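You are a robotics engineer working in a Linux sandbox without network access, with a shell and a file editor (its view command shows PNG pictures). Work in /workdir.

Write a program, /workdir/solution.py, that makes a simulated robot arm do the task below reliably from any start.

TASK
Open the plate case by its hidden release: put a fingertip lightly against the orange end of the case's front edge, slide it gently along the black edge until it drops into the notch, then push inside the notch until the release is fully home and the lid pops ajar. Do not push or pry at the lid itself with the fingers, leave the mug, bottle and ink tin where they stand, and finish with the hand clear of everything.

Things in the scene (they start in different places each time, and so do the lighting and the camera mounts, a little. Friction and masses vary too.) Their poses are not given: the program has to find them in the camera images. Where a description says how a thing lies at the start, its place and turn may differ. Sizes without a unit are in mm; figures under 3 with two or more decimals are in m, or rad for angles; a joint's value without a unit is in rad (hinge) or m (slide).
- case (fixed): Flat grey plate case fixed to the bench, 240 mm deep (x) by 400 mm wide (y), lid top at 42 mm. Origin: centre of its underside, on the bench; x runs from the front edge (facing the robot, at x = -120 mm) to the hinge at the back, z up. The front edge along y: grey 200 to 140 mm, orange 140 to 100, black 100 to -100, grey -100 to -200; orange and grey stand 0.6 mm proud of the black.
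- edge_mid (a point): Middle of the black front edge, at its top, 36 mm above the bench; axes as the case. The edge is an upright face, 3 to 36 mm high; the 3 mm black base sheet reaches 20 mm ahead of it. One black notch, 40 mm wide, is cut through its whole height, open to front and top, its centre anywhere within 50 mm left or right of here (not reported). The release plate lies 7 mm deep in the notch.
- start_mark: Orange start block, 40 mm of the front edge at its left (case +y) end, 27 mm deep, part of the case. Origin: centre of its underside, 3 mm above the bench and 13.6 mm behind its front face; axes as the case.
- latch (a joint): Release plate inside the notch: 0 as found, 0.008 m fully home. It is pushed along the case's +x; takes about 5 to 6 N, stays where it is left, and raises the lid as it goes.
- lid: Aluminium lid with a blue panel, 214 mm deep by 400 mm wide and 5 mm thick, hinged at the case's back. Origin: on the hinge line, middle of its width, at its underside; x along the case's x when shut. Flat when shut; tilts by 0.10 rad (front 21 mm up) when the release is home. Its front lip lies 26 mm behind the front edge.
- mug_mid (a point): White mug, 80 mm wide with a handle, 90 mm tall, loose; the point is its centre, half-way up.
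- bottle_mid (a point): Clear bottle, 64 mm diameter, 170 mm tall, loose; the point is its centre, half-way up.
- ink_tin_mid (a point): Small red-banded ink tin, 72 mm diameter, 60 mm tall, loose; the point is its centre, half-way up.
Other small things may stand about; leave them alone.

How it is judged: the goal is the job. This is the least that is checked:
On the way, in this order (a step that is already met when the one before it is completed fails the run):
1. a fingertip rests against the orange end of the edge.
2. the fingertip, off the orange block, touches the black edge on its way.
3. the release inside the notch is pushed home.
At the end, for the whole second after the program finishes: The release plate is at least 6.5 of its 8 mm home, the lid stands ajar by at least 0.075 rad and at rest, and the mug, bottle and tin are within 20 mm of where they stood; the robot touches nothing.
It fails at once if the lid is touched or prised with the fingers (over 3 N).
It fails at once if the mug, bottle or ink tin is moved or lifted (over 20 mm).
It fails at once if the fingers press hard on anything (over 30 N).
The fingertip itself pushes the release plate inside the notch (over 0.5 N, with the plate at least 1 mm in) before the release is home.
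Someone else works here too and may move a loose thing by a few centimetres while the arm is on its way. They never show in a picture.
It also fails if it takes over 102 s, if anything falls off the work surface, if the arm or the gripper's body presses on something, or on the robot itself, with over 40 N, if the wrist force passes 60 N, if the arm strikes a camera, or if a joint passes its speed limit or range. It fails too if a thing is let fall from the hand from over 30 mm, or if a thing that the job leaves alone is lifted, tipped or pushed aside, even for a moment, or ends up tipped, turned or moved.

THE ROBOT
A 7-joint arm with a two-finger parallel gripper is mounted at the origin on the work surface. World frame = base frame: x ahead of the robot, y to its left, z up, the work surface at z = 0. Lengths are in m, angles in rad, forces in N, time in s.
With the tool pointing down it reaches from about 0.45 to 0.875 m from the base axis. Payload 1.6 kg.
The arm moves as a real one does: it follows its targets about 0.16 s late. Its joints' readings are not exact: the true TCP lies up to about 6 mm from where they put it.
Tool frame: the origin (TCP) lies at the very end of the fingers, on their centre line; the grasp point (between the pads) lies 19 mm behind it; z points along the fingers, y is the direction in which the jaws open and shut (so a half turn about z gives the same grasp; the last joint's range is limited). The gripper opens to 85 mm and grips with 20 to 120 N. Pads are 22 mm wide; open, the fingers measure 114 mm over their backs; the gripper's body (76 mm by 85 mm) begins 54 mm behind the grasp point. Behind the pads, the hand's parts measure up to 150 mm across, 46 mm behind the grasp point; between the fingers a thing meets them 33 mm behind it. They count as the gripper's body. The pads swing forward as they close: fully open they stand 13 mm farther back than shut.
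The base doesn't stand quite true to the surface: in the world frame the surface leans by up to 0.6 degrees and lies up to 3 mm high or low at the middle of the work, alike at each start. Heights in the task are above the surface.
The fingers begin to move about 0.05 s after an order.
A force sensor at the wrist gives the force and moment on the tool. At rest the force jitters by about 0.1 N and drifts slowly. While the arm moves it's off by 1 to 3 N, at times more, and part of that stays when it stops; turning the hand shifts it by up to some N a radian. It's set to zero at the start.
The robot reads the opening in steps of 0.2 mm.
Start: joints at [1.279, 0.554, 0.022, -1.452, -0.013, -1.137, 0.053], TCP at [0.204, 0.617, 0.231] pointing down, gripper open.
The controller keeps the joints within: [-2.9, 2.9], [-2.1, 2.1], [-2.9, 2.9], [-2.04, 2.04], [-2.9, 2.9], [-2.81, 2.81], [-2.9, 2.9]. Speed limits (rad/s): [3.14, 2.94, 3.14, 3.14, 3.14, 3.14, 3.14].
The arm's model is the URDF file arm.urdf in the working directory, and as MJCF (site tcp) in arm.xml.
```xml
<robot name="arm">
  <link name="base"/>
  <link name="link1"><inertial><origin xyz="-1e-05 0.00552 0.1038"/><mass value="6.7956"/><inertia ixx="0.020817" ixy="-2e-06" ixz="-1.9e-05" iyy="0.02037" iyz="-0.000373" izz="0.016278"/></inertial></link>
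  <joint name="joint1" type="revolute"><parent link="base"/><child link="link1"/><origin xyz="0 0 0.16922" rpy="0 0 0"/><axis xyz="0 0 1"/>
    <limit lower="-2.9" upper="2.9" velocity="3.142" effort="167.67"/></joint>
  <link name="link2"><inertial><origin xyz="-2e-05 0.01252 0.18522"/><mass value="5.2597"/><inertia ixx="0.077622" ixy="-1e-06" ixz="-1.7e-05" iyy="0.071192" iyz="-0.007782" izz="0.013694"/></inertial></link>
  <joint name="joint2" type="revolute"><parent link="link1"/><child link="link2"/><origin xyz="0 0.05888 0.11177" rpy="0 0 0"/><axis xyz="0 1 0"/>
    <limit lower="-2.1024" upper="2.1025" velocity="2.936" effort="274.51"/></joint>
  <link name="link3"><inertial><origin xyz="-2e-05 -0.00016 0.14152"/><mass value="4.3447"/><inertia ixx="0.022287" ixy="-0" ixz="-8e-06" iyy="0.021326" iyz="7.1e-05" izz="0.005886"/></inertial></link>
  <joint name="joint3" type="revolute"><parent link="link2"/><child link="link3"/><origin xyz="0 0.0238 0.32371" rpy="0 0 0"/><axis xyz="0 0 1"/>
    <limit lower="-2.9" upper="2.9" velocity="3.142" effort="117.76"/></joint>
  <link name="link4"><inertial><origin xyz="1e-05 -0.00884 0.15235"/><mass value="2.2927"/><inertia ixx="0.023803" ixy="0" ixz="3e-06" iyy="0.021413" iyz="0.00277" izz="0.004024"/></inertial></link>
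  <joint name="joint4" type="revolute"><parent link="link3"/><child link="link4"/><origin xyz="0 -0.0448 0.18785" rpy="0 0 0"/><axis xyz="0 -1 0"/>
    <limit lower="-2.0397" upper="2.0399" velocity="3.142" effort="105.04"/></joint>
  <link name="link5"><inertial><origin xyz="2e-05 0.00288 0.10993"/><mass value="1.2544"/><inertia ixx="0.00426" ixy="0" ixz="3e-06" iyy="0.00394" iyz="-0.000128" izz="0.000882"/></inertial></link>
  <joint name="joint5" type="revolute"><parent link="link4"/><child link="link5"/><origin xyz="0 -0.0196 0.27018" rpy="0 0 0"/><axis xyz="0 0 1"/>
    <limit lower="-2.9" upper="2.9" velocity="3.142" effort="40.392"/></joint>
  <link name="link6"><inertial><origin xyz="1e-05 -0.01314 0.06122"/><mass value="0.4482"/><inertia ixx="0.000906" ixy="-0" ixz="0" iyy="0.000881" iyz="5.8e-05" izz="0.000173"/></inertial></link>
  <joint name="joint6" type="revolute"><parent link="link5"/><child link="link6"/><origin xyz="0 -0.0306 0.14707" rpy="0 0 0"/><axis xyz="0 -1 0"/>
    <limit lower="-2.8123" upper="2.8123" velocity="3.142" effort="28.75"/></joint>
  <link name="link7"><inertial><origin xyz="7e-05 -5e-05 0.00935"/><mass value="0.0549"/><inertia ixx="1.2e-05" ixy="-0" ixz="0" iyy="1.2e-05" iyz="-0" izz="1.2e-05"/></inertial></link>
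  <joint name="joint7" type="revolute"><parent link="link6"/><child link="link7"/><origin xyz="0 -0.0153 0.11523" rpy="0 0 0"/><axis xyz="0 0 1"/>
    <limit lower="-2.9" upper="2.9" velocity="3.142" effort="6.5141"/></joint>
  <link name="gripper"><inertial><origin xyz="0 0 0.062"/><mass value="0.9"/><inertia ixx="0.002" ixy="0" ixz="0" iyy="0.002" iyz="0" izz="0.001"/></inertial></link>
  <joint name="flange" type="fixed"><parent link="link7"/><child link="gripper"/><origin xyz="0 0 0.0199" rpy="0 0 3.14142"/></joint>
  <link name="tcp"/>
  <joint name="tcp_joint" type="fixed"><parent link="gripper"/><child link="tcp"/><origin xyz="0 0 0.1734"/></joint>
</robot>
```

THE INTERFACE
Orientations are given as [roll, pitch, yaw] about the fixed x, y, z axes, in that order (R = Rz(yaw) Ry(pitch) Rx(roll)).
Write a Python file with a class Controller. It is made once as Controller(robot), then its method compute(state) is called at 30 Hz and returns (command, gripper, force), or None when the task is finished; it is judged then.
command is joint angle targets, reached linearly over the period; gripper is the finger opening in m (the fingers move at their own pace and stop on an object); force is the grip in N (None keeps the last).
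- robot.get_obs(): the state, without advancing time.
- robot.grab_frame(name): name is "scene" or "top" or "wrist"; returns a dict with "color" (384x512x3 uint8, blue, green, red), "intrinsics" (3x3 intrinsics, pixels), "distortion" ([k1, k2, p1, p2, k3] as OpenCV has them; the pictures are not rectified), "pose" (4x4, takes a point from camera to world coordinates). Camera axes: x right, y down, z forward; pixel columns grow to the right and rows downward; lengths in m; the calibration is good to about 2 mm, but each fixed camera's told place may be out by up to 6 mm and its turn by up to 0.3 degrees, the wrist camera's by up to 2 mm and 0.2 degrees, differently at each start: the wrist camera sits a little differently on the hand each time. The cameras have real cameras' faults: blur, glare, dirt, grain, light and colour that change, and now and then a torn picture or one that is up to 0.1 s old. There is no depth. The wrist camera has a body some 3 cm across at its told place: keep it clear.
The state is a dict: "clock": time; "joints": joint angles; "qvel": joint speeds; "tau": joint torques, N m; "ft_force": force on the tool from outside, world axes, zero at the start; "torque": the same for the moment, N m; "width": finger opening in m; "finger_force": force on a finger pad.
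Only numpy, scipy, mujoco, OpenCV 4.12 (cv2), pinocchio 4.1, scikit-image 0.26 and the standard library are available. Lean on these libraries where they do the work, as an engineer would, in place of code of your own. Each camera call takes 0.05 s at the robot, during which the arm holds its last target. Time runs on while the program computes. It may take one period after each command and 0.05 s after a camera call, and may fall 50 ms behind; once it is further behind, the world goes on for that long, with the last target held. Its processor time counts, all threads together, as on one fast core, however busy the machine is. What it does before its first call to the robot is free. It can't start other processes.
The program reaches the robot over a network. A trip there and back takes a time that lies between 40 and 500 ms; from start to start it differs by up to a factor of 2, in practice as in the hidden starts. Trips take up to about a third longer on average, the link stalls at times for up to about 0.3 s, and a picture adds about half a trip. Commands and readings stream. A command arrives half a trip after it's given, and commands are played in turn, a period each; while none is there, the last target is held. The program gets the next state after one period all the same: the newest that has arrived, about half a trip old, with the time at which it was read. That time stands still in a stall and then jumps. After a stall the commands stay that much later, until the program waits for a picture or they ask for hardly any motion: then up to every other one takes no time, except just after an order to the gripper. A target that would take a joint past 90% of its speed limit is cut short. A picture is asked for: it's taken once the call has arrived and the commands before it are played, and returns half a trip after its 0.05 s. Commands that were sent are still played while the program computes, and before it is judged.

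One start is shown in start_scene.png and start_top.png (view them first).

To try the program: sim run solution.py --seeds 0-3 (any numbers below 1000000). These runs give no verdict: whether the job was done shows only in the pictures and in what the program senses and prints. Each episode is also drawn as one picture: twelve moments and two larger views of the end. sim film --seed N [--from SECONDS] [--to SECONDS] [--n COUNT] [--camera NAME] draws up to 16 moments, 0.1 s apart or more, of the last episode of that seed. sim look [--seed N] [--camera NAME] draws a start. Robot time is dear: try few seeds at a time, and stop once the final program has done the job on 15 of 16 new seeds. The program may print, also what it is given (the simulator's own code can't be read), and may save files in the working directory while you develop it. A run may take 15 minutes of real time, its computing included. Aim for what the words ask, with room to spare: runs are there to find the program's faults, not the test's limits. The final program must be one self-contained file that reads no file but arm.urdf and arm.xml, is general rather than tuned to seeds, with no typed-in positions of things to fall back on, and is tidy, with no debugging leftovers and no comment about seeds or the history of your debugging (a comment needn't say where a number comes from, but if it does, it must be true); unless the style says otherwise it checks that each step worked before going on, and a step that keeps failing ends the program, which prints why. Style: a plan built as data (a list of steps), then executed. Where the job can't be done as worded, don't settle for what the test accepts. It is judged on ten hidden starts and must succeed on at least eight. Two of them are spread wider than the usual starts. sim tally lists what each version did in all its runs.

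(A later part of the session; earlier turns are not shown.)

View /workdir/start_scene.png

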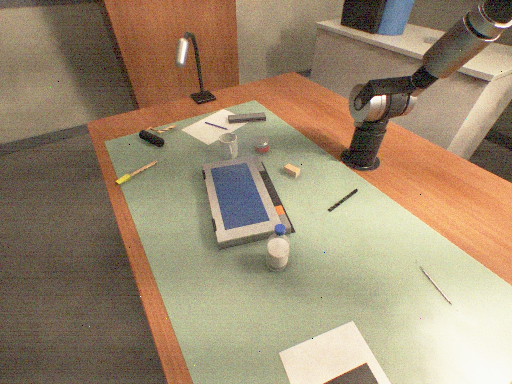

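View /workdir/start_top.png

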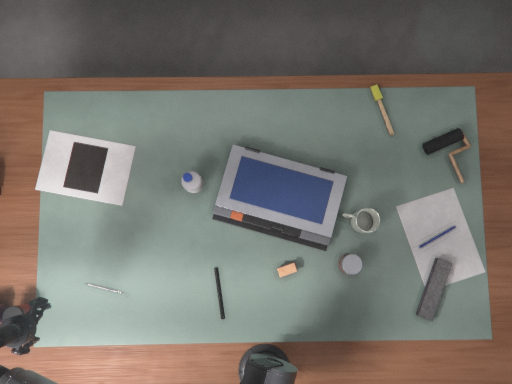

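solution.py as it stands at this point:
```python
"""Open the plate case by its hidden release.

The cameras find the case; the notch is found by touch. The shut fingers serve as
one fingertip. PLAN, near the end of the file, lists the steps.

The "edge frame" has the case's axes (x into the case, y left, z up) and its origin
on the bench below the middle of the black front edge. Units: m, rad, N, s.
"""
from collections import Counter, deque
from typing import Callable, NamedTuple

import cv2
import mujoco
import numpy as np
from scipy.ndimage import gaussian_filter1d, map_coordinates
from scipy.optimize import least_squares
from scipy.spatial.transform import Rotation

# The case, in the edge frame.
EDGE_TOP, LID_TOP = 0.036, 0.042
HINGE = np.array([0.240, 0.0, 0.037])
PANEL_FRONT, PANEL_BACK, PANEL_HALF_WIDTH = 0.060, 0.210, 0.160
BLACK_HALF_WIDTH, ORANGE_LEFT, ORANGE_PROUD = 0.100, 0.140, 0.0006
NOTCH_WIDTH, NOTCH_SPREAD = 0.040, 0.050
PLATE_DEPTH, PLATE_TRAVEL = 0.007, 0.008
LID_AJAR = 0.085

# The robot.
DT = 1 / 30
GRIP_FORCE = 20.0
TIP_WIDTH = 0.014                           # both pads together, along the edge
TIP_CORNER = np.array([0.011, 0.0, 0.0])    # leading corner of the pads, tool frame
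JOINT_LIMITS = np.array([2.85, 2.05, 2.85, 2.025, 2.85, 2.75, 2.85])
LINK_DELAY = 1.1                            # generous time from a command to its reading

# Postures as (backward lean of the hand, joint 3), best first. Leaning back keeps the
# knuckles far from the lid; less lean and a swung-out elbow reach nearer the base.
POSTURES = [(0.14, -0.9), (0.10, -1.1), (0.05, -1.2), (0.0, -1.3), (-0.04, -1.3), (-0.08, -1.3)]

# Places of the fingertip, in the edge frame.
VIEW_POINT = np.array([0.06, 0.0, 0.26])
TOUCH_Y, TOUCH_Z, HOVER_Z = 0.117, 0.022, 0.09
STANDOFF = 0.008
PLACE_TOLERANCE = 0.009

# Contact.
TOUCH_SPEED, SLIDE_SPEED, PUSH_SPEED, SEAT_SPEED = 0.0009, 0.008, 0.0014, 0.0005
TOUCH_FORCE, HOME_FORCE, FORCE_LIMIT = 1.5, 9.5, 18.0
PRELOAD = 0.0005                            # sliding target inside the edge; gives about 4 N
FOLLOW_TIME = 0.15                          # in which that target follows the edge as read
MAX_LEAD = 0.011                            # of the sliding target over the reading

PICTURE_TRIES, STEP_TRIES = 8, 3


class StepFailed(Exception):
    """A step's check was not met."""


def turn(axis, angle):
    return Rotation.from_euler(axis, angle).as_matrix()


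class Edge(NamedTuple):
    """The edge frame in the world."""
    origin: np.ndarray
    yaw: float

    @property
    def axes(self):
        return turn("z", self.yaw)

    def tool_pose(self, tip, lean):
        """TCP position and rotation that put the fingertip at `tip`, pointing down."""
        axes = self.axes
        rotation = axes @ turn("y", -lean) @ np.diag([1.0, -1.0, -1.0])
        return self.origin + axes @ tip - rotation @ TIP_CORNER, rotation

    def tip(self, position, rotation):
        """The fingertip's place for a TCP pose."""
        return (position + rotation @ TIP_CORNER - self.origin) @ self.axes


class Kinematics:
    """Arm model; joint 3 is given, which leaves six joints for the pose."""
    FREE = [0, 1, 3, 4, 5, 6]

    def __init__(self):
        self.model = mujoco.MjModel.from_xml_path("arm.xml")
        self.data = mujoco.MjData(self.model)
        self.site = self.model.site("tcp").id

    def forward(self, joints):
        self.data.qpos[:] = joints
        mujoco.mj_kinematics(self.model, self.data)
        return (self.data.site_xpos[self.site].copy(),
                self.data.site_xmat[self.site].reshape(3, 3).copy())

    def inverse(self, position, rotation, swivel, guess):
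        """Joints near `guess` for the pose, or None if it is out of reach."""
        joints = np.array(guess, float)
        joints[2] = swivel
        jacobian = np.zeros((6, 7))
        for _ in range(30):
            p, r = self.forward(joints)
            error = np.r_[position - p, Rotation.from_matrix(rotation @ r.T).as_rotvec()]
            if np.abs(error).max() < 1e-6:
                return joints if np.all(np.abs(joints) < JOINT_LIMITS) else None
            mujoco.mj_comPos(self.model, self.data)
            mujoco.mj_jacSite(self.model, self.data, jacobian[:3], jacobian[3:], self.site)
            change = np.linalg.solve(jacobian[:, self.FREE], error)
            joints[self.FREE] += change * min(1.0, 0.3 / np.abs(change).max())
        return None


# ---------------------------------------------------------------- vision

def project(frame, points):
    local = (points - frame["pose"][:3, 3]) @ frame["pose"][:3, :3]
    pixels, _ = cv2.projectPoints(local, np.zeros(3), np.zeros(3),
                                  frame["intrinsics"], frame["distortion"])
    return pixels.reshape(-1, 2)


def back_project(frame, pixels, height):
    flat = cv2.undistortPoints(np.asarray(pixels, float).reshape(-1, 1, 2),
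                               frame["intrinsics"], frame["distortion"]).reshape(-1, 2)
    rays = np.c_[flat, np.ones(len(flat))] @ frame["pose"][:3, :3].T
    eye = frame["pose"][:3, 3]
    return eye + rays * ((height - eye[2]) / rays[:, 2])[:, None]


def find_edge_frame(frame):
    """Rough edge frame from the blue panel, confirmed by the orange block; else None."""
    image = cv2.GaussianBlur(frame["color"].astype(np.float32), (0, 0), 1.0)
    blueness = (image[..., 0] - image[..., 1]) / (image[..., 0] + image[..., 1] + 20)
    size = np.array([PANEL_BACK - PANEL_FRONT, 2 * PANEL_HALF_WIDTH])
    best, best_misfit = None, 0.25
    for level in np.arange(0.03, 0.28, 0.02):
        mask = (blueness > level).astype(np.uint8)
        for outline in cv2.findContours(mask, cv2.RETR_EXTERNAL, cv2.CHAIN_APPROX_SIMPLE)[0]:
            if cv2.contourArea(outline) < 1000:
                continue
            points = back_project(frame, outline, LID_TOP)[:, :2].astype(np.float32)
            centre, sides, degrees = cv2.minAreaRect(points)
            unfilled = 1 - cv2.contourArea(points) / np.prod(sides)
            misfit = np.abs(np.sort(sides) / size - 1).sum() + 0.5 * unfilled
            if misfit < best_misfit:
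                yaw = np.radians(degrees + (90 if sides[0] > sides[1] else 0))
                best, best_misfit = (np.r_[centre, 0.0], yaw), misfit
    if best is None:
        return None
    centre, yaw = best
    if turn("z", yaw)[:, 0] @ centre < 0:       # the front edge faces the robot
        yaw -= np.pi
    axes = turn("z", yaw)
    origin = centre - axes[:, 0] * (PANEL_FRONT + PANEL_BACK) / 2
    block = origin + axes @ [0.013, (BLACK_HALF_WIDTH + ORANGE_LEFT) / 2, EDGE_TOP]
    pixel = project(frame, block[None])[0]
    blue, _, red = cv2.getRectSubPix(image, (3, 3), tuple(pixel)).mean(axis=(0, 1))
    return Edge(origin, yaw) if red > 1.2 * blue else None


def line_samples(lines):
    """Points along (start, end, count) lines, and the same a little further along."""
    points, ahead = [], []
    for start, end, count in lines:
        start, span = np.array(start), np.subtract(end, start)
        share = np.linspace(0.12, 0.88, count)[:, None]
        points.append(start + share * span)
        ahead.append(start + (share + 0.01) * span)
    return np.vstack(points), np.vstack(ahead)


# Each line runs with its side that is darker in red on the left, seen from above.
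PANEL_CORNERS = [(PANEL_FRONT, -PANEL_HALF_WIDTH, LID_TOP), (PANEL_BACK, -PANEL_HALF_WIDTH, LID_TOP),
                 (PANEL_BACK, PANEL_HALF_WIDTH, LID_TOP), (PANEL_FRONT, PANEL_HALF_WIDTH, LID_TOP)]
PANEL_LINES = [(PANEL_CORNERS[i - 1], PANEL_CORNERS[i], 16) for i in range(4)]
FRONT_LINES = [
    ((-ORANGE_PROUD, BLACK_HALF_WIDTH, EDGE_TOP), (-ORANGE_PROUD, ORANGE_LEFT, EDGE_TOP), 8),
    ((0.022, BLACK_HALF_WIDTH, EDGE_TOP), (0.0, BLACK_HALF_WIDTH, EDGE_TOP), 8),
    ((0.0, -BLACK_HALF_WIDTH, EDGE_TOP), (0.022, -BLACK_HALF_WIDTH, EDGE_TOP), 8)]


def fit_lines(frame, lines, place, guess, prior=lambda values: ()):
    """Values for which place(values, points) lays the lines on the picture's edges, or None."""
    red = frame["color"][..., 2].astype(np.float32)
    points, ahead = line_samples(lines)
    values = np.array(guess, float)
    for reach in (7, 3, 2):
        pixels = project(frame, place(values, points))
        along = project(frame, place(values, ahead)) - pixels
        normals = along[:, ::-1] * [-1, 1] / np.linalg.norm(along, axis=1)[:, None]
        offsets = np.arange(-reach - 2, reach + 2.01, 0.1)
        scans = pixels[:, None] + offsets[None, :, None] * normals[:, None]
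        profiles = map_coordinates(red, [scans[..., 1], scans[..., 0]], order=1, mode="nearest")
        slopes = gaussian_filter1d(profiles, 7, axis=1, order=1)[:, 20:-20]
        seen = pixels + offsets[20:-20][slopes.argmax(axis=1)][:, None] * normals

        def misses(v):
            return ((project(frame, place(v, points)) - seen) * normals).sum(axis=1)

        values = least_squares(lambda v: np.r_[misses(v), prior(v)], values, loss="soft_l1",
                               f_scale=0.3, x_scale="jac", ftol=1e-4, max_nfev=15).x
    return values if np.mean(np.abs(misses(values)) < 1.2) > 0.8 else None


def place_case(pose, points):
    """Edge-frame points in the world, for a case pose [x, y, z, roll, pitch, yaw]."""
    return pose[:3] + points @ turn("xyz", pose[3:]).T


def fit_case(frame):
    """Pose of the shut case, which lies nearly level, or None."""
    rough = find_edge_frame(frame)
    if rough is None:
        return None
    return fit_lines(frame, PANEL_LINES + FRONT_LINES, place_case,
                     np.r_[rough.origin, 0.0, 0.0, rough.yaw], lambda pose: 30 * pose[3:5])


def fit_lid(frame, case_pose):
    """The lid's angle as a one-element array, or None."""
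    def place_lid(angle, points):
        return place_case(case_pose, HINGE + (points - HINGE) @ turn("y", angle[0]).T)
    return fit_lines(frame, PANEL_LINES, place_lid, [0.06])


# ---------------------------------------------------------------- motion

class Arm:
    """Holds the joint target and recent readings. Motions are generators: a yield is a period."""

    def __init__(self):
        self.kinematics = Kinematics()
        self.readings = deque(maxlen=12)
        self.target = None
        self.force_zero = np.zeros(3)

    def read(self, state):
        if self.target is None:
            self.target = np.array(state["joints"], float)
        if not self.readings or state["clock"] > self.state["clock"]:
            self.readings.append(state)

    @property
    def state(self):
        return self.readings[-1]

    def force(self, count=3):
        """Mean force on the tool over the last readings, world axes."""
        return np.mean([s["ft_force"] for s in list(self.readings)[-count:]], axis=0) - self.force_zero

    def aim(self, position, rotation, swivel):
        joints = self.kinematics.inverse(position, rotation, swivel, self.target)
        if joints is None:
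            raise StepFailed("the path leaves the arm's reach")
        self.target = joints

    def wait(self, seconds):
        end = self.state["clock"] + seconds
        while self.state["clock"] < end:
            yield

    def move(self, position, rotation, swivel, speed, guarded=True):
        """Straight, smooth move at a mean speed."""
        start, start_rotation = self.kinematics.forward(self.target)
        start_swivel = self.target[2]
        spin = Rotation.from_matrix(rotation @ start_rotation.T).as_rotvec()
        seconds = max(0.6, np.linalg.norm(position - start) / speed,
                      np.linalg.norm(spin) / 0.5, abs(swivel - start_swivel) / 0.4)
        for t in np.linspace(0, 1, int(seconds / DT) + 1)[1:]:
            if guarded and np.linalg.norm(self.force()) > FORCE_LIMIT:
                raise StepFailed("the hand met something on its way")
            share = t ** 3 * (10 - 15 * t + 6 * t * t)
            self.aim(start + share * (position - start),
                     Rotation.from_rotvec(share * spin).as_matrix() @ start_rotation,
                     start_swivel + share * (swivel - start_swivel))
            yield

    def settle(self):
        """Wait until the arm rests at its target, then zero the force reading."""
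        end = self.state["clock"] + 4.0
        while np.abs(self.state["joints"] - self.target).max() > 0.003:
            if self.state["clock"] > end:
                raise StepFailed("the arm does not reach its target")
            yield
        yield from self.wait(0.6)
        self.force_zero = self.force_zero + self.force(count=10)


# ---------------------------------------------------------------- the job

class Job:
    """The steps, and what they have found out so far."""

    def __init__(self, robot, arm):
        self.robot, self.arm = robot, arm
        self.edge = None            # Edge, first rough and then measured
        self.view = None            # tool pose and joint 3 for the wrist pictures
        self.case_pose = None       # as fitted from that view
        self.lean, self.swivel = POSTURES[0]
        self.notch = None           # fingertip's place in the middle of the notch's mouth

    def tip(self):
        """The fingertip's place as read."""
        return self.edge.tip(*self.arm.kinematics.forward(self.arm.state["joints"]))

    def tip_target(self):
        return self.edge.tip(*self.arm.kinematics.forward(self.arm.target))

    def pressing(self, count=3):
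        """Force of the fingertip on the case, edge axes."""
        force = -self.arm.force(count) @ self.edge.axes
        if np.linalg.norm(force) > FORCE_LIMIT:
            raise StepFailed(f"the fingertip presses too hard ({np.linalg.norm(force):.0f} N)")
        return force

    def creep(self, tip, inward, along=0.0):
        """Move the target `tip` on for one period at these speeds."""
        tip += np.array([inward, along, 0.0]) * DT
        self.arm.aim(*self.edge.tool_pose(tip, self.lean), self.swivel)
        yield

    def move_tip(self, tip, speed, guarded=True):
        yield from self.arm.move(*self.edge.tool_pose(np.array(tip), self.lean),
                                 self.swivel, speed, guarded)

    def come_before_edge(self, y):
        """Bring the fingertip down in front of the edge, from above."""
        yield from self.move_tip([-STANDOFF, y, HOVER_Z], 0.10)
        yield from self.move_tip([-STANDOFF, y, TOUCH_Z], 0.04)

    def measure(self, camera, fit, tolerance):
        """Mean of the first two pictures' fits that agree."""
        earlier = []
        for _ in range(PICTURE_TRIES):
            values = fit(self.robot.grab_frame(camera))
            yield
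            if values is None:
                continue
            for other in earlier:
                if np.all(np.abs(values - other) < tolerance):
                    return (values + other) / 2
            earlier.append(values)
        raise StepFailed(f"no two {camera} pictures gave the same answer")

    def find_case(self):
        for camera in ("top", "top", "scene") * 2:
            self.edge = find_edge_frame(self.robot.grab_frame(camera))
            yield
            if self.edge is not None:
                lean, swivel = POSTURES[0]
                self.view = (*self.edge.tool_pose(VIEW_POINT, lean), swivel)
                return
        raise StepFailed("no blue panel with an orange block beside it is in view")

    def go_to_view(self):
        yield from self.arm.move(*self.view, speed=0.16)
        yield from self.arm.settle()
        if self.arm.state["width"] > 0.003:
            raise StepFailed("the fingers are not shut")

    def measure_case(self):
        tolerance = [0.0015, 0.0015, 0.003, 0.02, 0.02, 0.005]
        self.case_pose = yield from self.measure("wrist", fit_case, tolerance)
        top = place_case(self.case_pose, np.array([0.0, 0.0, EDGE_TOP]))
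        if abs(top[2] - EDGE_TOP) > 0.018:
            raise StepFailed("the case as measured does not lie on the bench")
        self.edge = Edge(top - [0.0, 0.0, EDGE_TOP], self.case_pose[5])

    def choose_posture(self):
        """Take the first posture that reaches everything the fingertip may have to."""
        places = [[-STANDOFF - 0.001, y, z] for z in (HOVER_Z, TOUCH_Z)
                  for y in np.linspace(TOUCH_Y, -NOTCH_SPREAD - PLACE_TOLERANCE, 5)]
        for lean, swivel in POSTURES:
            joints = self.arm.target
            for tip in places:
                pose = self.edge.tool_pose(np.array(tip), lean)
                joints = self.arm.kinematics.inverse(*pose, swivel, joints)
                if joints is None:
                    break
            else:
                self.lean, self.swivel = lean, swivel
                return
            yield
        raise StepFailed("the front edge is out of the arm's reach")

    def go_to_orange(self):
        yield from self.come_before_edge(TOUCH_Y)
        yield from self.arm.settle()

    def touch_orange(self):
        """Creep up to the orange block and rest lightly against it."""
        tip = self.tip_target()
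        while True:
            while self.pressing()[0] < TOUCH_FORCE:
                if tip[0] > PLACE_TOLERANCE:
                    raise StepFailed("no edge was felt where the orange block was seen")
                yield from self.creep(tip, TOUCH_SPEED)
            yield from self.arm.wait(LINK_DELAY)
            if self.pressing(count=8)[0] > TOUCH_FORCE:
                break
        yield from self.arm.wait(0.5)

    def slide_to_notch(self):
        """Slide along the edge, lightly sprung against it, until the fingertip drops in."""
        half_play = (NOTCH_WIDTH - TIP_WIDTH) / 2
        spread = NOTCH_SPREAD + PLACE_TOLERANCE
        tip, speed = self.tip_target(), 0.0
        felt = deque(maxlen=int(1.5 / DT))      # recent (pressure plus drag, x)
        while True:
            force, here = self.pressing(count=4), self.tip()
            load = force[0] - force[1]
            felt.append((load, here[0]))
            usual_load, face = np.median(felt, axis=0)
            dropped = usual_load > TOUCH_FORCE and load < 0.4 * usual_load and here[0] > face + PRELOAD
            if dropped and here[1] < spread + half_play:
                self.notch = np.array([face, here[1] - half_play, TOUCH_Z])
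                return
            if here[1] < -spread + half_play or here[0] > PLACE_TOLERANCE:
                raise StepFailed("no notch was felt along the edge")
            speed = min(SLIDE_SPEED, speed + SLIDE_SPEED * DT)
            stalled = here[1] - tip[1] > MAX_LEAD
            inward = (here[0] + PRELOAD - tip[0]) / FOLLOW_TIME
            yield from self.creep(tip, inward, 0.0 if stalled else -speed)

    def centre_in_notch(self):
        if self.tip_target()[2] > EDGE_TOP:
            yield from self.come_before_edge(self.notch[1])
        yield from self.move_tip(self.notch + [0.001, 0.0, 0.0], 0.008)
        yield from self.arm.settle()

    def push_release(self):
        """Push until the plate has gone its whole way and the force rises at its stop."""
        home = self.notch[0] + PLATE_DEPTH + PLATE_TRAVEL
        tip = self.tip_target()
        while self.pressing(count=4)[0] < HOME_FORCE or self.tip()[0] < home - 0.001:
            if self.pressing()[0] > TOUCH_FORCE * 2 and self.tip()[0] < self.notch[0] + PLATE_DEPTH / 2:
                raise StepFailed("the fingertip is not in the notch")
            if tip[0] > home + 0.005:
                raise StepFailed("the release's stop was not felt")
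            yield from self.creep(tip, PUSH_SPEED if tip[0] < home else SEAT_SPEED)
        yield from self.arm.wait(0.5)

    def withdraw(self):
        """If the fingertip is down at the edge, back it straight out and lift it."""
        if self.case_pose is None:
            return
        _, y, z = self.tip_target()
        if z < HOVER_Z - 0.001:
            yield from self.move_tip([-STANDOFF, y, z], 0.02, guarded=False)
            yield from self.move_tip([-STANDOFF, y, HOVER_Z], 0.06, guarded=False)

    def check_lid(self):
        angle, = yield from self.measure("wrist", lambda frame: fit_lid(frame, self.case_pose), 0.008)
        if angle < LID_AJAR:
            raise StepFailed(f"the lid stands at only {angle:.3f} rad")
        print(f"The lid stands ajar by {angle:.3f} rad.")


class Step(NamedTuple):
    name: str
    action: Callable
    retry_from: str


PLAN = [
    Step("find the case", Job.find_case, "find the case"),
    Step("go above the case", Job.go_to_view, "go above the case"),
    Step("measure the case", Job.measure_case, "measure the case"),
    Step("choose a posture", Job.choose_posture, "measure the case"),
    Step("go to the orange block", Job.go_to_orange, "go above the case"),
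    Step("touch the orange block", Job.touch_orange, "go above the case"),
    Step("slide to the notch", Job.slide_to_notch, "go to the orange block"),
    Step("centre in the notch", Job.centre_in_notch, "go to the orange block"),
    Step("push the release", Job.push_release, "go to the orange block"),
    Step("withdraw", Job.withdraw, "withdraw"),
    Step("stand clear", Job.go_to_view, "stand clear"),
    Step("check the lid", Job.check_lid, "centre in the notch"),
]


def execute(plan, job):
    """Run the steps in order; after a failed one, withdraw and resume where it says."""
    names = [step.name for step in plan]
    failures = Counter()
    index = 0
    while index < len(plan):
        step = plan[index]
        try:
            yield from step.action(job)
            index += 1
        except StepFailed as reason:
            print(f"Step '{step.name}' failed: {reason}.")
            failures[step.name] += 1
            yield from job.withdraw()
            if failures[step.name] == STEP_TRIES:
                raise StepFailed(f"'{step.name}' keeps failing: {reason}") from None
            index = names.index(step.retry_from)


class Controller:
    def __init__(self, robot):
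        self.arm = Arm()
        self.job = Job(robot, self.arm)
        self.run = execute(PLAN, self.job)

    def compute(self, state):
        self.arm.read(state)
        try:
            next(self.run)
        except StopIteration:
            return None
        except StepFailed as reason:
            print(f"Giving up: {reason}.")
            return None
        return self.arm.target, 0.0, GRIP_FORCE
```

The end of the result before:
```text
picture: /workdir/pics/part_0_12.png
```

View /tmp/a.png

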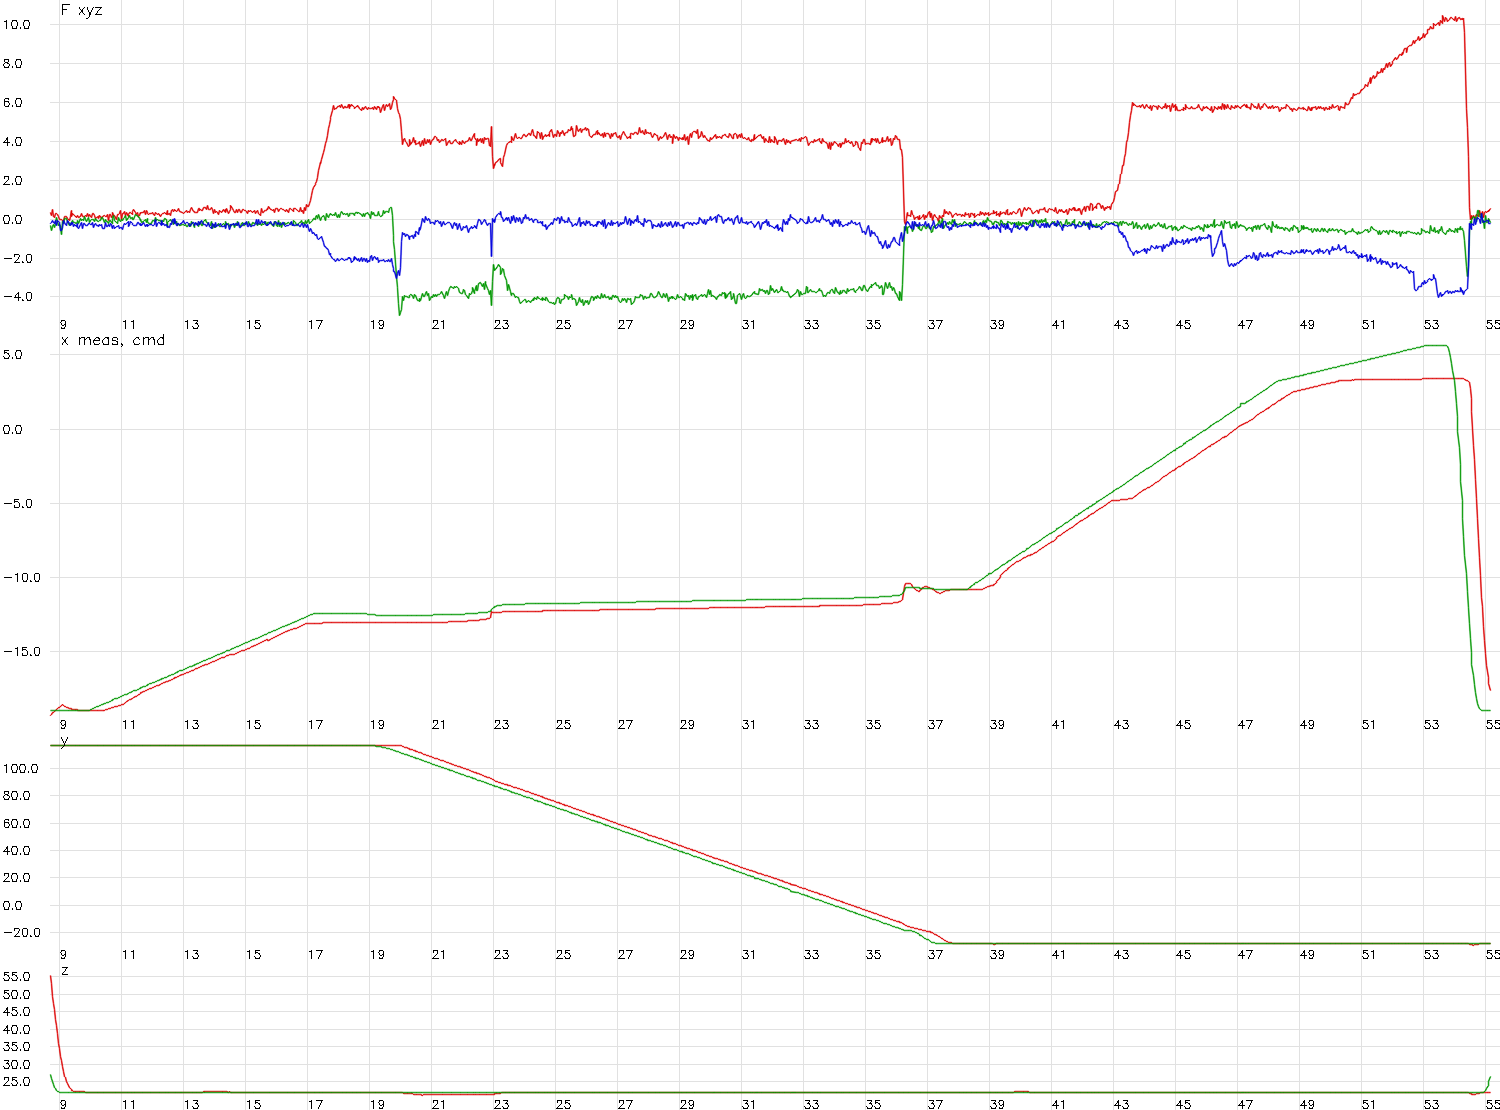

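```bash
cd /workdir; cat > dev/sweep.py <<'E'
import sys;sys.path.insert(0,'/workdir')
from solution import *
import pickle,glob
q0=np.array([1.279,0.554,0.022,-1.452,-0.013,-1.137,0.053])
rng=np.random.default_rng(0);res=Counter();vm=0;zmin=9;el=9
for i in range(250):
    c=np.array([rng.uniform(.51,.76),rng.uniform(-.3,.3),0]);yaw=rng.uniform(-.45,.45)
    arm=Arm();job=Job(None,arm);t=[0]
    def st():t[0]+=DT;arm.read(dict(clock=t[0],joints=q0 if arm.target is None else arm.target,ft_force=np.zeros(3),width=0))
    st();job.edge=Edge(c-turn('z',yaw)[:,0]*.12,yaw);job.view=(*job.edge.tool_pose(VIEW_POINT,POSTURES[0][0]),POSTURES[0][1]);job.case_pose=0
    ny=rng.uniform(-.055,.055);name=''
    try:
        for name,g in (('view',job.go_to_view),('post',job.choose_posture),('orange',job.go_to_orange),('sl',lambda:job.move_tip([-.003,ny,TOUCH_Z],.1)),('in',lambda:job.move_tip([.017,ny,TOUCH_Z],.1)),('wd',job.withdraw),('view2',job.go_to_view)):
            q=arm.target
            for _ in g():
                st();vm=max(vm,np.abs(arm.target-q).max()*30);q=arm.target
        res[job.lean]+=1
    except StepFailed as e:
        res[name]+=1;o=job.edge.origin;print(name,c.round(3),round(yaw,2),job.lean,'rmin',min(np.linalg.norm(o+job.edge.axes[:,1]*y) for y in np.linspace(-.05,.12,20)).round(3))
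print(res,vm)
for f in glob.glob('data/run*'):
    log,fr=pickle.load(open(f,'rb'));v=np.array([np.abs(l[0]['qvel']).max() for l in log]);print(v.max(),log[v.argmax()][0]['clock'],max(l[0]['finger_force'] for l in log))
E
python3 dev/sweep.py
```

```text
view [ 0.517 -0.225  0.   ] 0.15 0.14 rmin 0.4
view [ 0.541 -0.127  0.   ] 0.08 0.14 rmin 0.413
view [ 0.612 -0.3    0.   ] 0.22 0.14 rmin 0.513
view [ 0.528 -0.289  0.   ] 0.07 0.14 rmin 0.438
view [ 0.52  -0.184  0.   ] 0.4 0.14 rmin 0.382
view [ 0.575 -0.206  0.   ] 0.19 0.14 rmin 0.448
post [ 0.513 -0.01   0.   ] -0.29 0.14 rmin 0.385
view [ 0.54  -0.254  0.   ] 0.03 0.14 rmin 0.439
view [ 0.531 -0.106  0.   ] 0.38 0.14 rmin 0.377
view [ 0.512 -0.19   0.   ] -0.07 0.14 rmin 0.405
view [ 0.516 -0.189  0.   ] -0.23 0.14 rmin 0.426
view [ 0.539 -0.152  0.   ] 0.28 0.14 rmin 0.397
view [ 0.529 -0.294  0.   ] -0.19 0.14 rmin 0.46
view [ 0.547 -0.248  0.   ] 0.21 0.14 rmin 0.434
view [ 0.598 -0.293  0.   ] 0.39 0.14 rmin 0.497
view [ 0.567 -0.28   0.   ] -0.29 0.14 rmin 0.503
post [0.514 0.038 0.   ] -0.28 0.14 rmin 0.385
view [ 0.571 -0.285  0.   ] 0.14 0.14 rmin 0.472
view [ 0.595 -0.3    0.   ] -0.02 0.14 rmin 0.509
view [ 0.533 -0.155  0.   ] 0.27 0.14 rmin 0.392
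view [ 0.603 -0.272  0.   ] 0.42 0.14 rmin 0.492
Counter({0.14: 181, 'view': 19, 0.1: 17, -0.04: 13, 0.0: 9, 0.05: 8, 'post': 2, -0.08: 1}) 1.5031925502811005
1.3660281218445443 57.0 4.917874925304204
1.153776162697587 51.8583 4.968657977879047
```

```bash
cd /workdir; python3 - <<'E'
s=open('solution.py').read()
def rep(a,b):
    global s
    assert s.count(a)==1,a
    s=s.replace(a,b)
rep('''"""Straight, smooth move at a mean speed."""''','''"""Smooth move at a mean speed, curving round the base so as to stay within reach."""''')
rep('''            self.aim(start + share * (position - start),
''','''            radius, bearing, height = (1 - share) * polar(start) + share * polar(position)
            self.aim(np.array([radius * np.cos(bearing), radius * np.sin(bearing), height]),
''')
rep('''class Edge(''','''def polar(point):
    """Radius, bearing and height about the base axis."""
    return np.array([np.hypot(point[0], point[1]), np.arctan2(point[1], point[0]), point[2]])


class Edge(''')
rep('speed=0.16','speed=0.13')
rep('PRELOAD = 0.0005 ','PRELOAD = 0.0004 ')
open('solution.py','w').write(s)
E
python3 dev/sweep.py; rm data/run*; (cat solution.py dev/tail.py; echo 'POSTURES[1:]=[(-0.08,-1.3)]
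_cp=Job.choose_posture
def cp(j):
    j.lean,j.swivel=POSTURES[1];yield
PLAN[3]=PLAN[3]._replace(action=cp)') > dev/forced.py; sim run dev/forced.py --seeds 7; python3 dev/plot.py data/run*
cat > dev/cop.py <<'E'
import pickle,glob,numpy as np,sys
for f in sorted(glob.glob('data/run*')):
    log,fr=pickle.load(open(f,'rb'));o,Rc=fr[-2];mk=dict(fr[-1]);t=np.array([l[0]['clock'] for l in log])
    F=np.array([l[0]['ft_force'] for l in log])@Rc;M=np.array([l[0]['torque'] for l in log])@Rc
    a=mk['push the release'];z=(t>a-.4)&(t<a+.3);F-=F[z].mean(0);M-=M[z].mean(0)
    print(f)
    for s in np.arange(a+4,mk['withdraw'],1):
        k=(t>s)&(t<s+.5);f_=F[k].mean(0);m=M[k].mean(0);print(round(s,1),f_.round(1),m.round(3),'arm mm',round(1000*(m[1]+.011*f_[2])/f_[0],1))
E
python3 dev/cop.py
```

View /tmp/a.png

```text
post [ 0.52  -0.184  0.   ] 0.4 0.14 rmin 0.382
post [ 0.513 -0.01   0.   ] -0.29 0.14 rmin 0.385
post [ 0.531 -0.106  0.   ] 0.38 0.14 rmin 0.377
post [0.514 0.038 0.   ] -0.28 0.14 rmin 0.385
post [ 0.533 -0.155  0.   ] 0.27 0.14 rmin 0.392
Counter({0.14: 187, 0.1: 19, -0.04: 14, 0.05: 11, 0.0: 10, 'post': 5, -0.08: 4}) 1.24901689063046
1.3660281218445443 57.0 4.917874925304204
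1.153776162697587 51.8583 4.968657977879047
seed 7: ran (56.15 s)
  peaks (forces smoothed over 0.04 s; joint_speed as a share of its limit): {'wrist_N': 10.11, 'joint_speed': 0.33}
  printed:
    The lid stands ajar by 0.102 rad.
    /workdir/data/run_419_94.pkl lean -0.08 notch [-0.00056497  0.03598427  0.022     ] pics 5 pose [ 0.4188  0.0947  0.0023 -0.0112  0.0243 -0.1705]
    [0.0, 0.4, 5.8, 7.1, 11.9, 21.2, 30.6, 32.7, 48.4, 50.8, 53.3]
seed 7 drawn, picture: /workdir/pics/film_11_7.png
1 run
data/run_419_94.pkl
36.7 [-0.1 -0.4 -0.1] [-0.009  0.001 -0.002] arm mm 0.7
37.7 [-3.4 -0.2  0. ] [ 0.016  0.62  -0.005] arm mm -181.2
38.7 [-5. -0.  0.] [ 0.03   0.919 -0.002] arm mm -182.5
39.7 [-5.2 -0.1 -0.1] [0.036 0.922 0.   ] arm mm -178.4
40.7 [-5.1 -0.  -0.5] [ 0.038  0.922 -0.002] arm mm -180.4
41.7 [-5.1 -0.1 -0.8] [0.043 0.923 0.   ] arm mm -177.9
42.7 [-5.2 -0.1 -1.1] [ 0.044  0.923 -0.002] arm mm -173.9
43.7 [-5.3 -0.  -1.3] [ 0.048  0.922 -0.003] arm mm -170.2
44.7 [-5.6 -0.  -1.3] [ 0.054  0.991 -0.001] arm mm -173.2
45.7 [-7.   0.1 -1.3] [ 0.067  1.236 -0.002] arm mm -175.2
46.7 [-8.3  0.1 -1.3] [ 0.076  1.484 -0.   ] arm mm -176.5
47.7 [-9.7  0.2 -1.2] [8.800e-02 1.728e+00 1.000e-03] arm mm -177.4
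```

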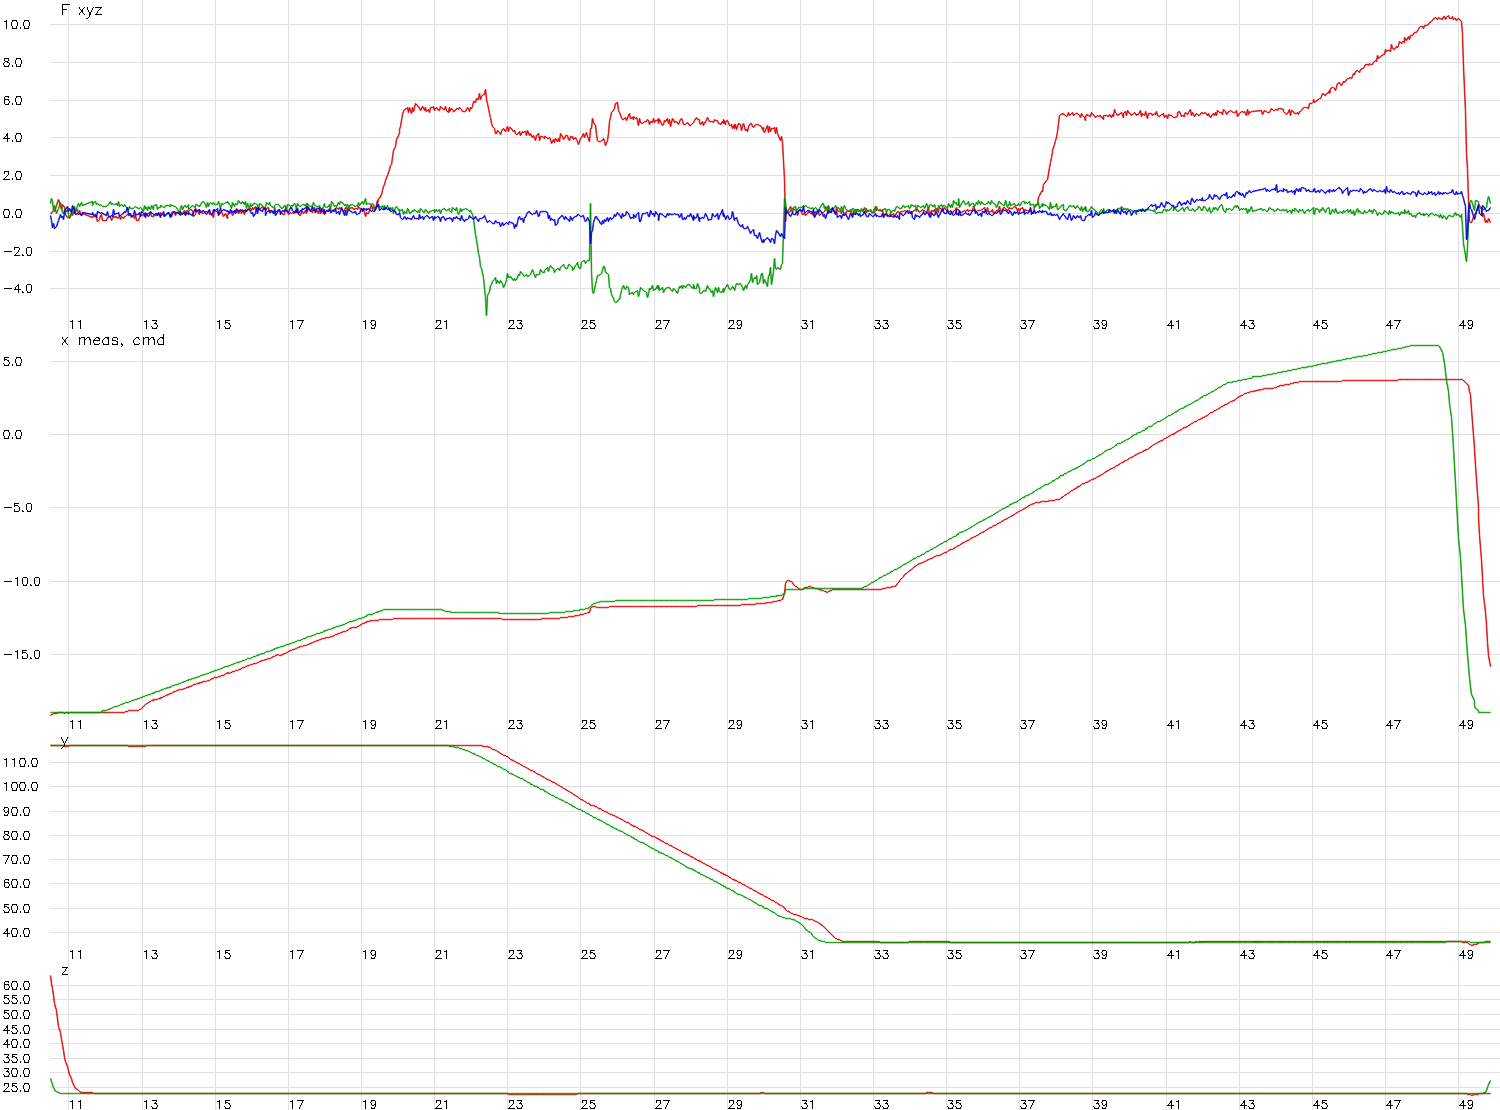

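```bash
cd /workdir; python3 - <<'E'
s=open('solution.py').read()
def rep(a,b,n=1):
    global s
    assert s.count(a)==n,(a,s.count(a))
    s=s.replace(a,b)
a=s.index('# Postures as');b=s.index('# Places of the')
s=s[:a]+'''# Postures as (backward lean of the hand, joint 3, fingertip height), best first. Leaning
# back keeps the knuckles far from the lid. Less lean and a swung-out elbow reach nearer
# the base; the hand is then held higher, so that the knuckles stay above the raised lid.
POSTURES = [(0.14, -0.9, 0.022), (0.10, -1.1, 0.022), (0.05, -1.2, 0.022), (0.02, -1.3, 0.022),
            (-0.04, -1.3, 0.023), (-0.08, -1.3, 0.024), (-0.12, -1.3, 0.026), (-0.16, -1.3, 0.027)]

'''+s[b:]
rep('TOUCH_Y, TOUCH_Z, HOVER_Z = 0.117, 0.022, 0.09','TOUCH_Y, HOVER_Z = 0.117, 0.09')
rep('self.lean, self.swivel = POSTURES[0]','self.lean, self.swivel, self.height = POSTURES[0]')
rep('lean, swivel = POSTURES[0]','lean, swivel, _ = POSTURES[0]')
rep('y, TOUCH_Z], 0.04','y, self.height], 0.04')
rep('half_play, TOUCH_Z]','half_play, self.height]')
rep('''        places = [[-STANDOFF - 0.001, y, z] for z in (HOVER_Z, TOUCH_Z)
                  for y in np.linspace(TOUCH_Y, -NOTCH_SPREAD - PLACE_TOLERANCE, 5)]
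        for lean, swivel in POSTURES:
            joints = self.arm.target
            for tip in places:
                pose = self.edge.tool_pose(np.array(tip), lean)
''','''        for lean, swivel, height in POSTURES:
            joints = self.arm.target
            for y in np.linspace(TOUCH_Y, -NOTCH_SPREAD - PLACE_TOLERANCE, 8):
                pose = self.edge.tool_pose(np.array([-STANDOFF - 0.001, y, height]), lean)
''')
rep('self.lean, self.swivel = lean, swivel','self.lean, self.swivel, self.height = lean, swivel, height')
open('solution.py','w').write(s)
E
sed -i 's/TOUCH_Z/job.height/g; s/uniform(.51,.76)/uniform(.48,.76)/' dev/sweep.py; python3 dev/sweep.py; rm data/run*; (cat solution.py dev/tail.py; echo '
def cp(j):
    j.lean,j.swivel,j.height=POSTURES[-1];yield
PLAN[3]=PLAN[3]._replace(action=cp)') > dev/forced.py; sim run dev/forced.py --seeds 7; python3 dev/plot.py data/run*;python3 dev/cop.py; sim film --seed 7 --from 44 --to 49 --n 4 --camera wrist
```

View /tmp/a.png

```text
post [ 0.491 -0.184  0.   ] 0.4 0.14 rmin 0.355
post [ 0.483 -0.01   0.   ] -0.29 0.14 rmin 0.355
post [ 0.503 -0.106  0.   ] 0.38 0.14 rmin 0.349
post [ 0.513 -0.152  0.   ] 0.28 0.14 rmin 0.371
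post [0.484 0.038 0.   ] -0.28 0.14 rmin 0.356
post [ 0.506 -0.155  0.   ] 0.27 0.14 rmin 0.365
Counter({0.14: 175, -0.04: 14, 0.05: 13, 0.1: 12, -0.12: 10, -0.16: 8, 0.02: 7, 'post': 6, -0.08: 5}) 1.2978058033426887
1.0223574172909287 51.8667 4.985701242112555
seed 7: ran (56.15 s)
  peaks (forces smoothed over 0.04 s; joint_speed as a share of its limit): {'wrist_N': 10.14, 'joint_speed': 0.33}
  printed:
    The lid stands ajar by 0.102 rad.
    /workdir/data/run_419_94.pkl lean -0.16 notch [-0.0008781   0.03592185  0.027     ] pics 5 pose [ 0.4188  0.0947  0.0023 -0.0112  0.0243 -0.1705]
    [0.0, 0.4, 5.8, 7.1, 11.8, 20.8, 30.1, 32.2, 48.5, 50.7, 53.3]
seed 7 drawn, picture: /workdir/pics/film_12_7.png
1 run
data/run_419_94.pkl
36.2 [-0.1 -0.3 -0.1] [-0.005  0.001 -0.006] arm mm -2.3
37.2 [-3.3 -0.4  0.6] [-0.036  0.616 -0.001] arm mm -187.4
38.2 [-5.1 -0.4  0.7] [-0.055  0.954  0.005] arm mm -187.9
39.2 [-5.1 -0.2  0.4] [-0.033  0.948  0.002] arm mm -186.9
40.2 [-5.1 -0.3  0.3] [-0.026  0.946  0.002] arm mm -184.9
41.2 [-5.1 -0.3  0.1] [-0.025  0.94  -0.003] arm mm -182.8
42.2 [-5.2 -0.3 -0.2] [-0.023  0.942  0.   ] arm mm -181.0
43.2 [-5.3 -0.3 -0.4] [-0.022  0.935  0.003] arm mm -176.6
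44.2 [-5.5 -0.3 -0.2] [-0.024  0.987  0.001] arm mm -180.0
45.2 [-6.6 -0.5  0. ] [-0.05   1.197  0.003] arm mm -181.5
46.2 [-7.8 -0.5  0.2] [-0.034  1.444  0.002] arm mm -184.5
47.2 [-9.  -0.5  0.3] [-0.053  1.675  0.005] arm mm -185.4
48.2 [-10.1  -0.5   1.3] [-0.061  1.871  0.007] arm mm -187.5
picture: /workdir/pics/part_1_7.png
Traceback (most recent call last):
  File "/workdir/dev/plot.py", line 23, in <module>
    cv2.imwrite('/tmp/a.png',np.vstack([panel(t,F.T,'F xyz',H=330),panel(t,[pm[:,0],pc[:,0]],'x meas, cmd',H=400),panel(t,[pm[:,1],pc[:,1]],'y'),panel(t,[pm[:,2],pc[:,2]],'z',H=150)]))
                                        ~~~~~^^^^^^^^^^^^^^^^^^^^^
  File "/workdir/dev/plot.py", line 6, in panel
    im=np.full((H,W,3),255,np.uint8);lo=min(y.min() for y in ys);hi=max(y.max() for y in ys)+1e-9
                                        ~~~^^^^^^^^^^^^^^^^^^^^^
  File "/workdir/dev/plot.py", line 6, in <genexpr>
    im=np.full((H,W,3),255,np.uint8);lo=min(y.min() for y in ys);hi=max(y.max() for y in ys)+1e-9
                                            ~~~~~^^
ValueError: zero-size array to reduction operation minimum which has no identity
```

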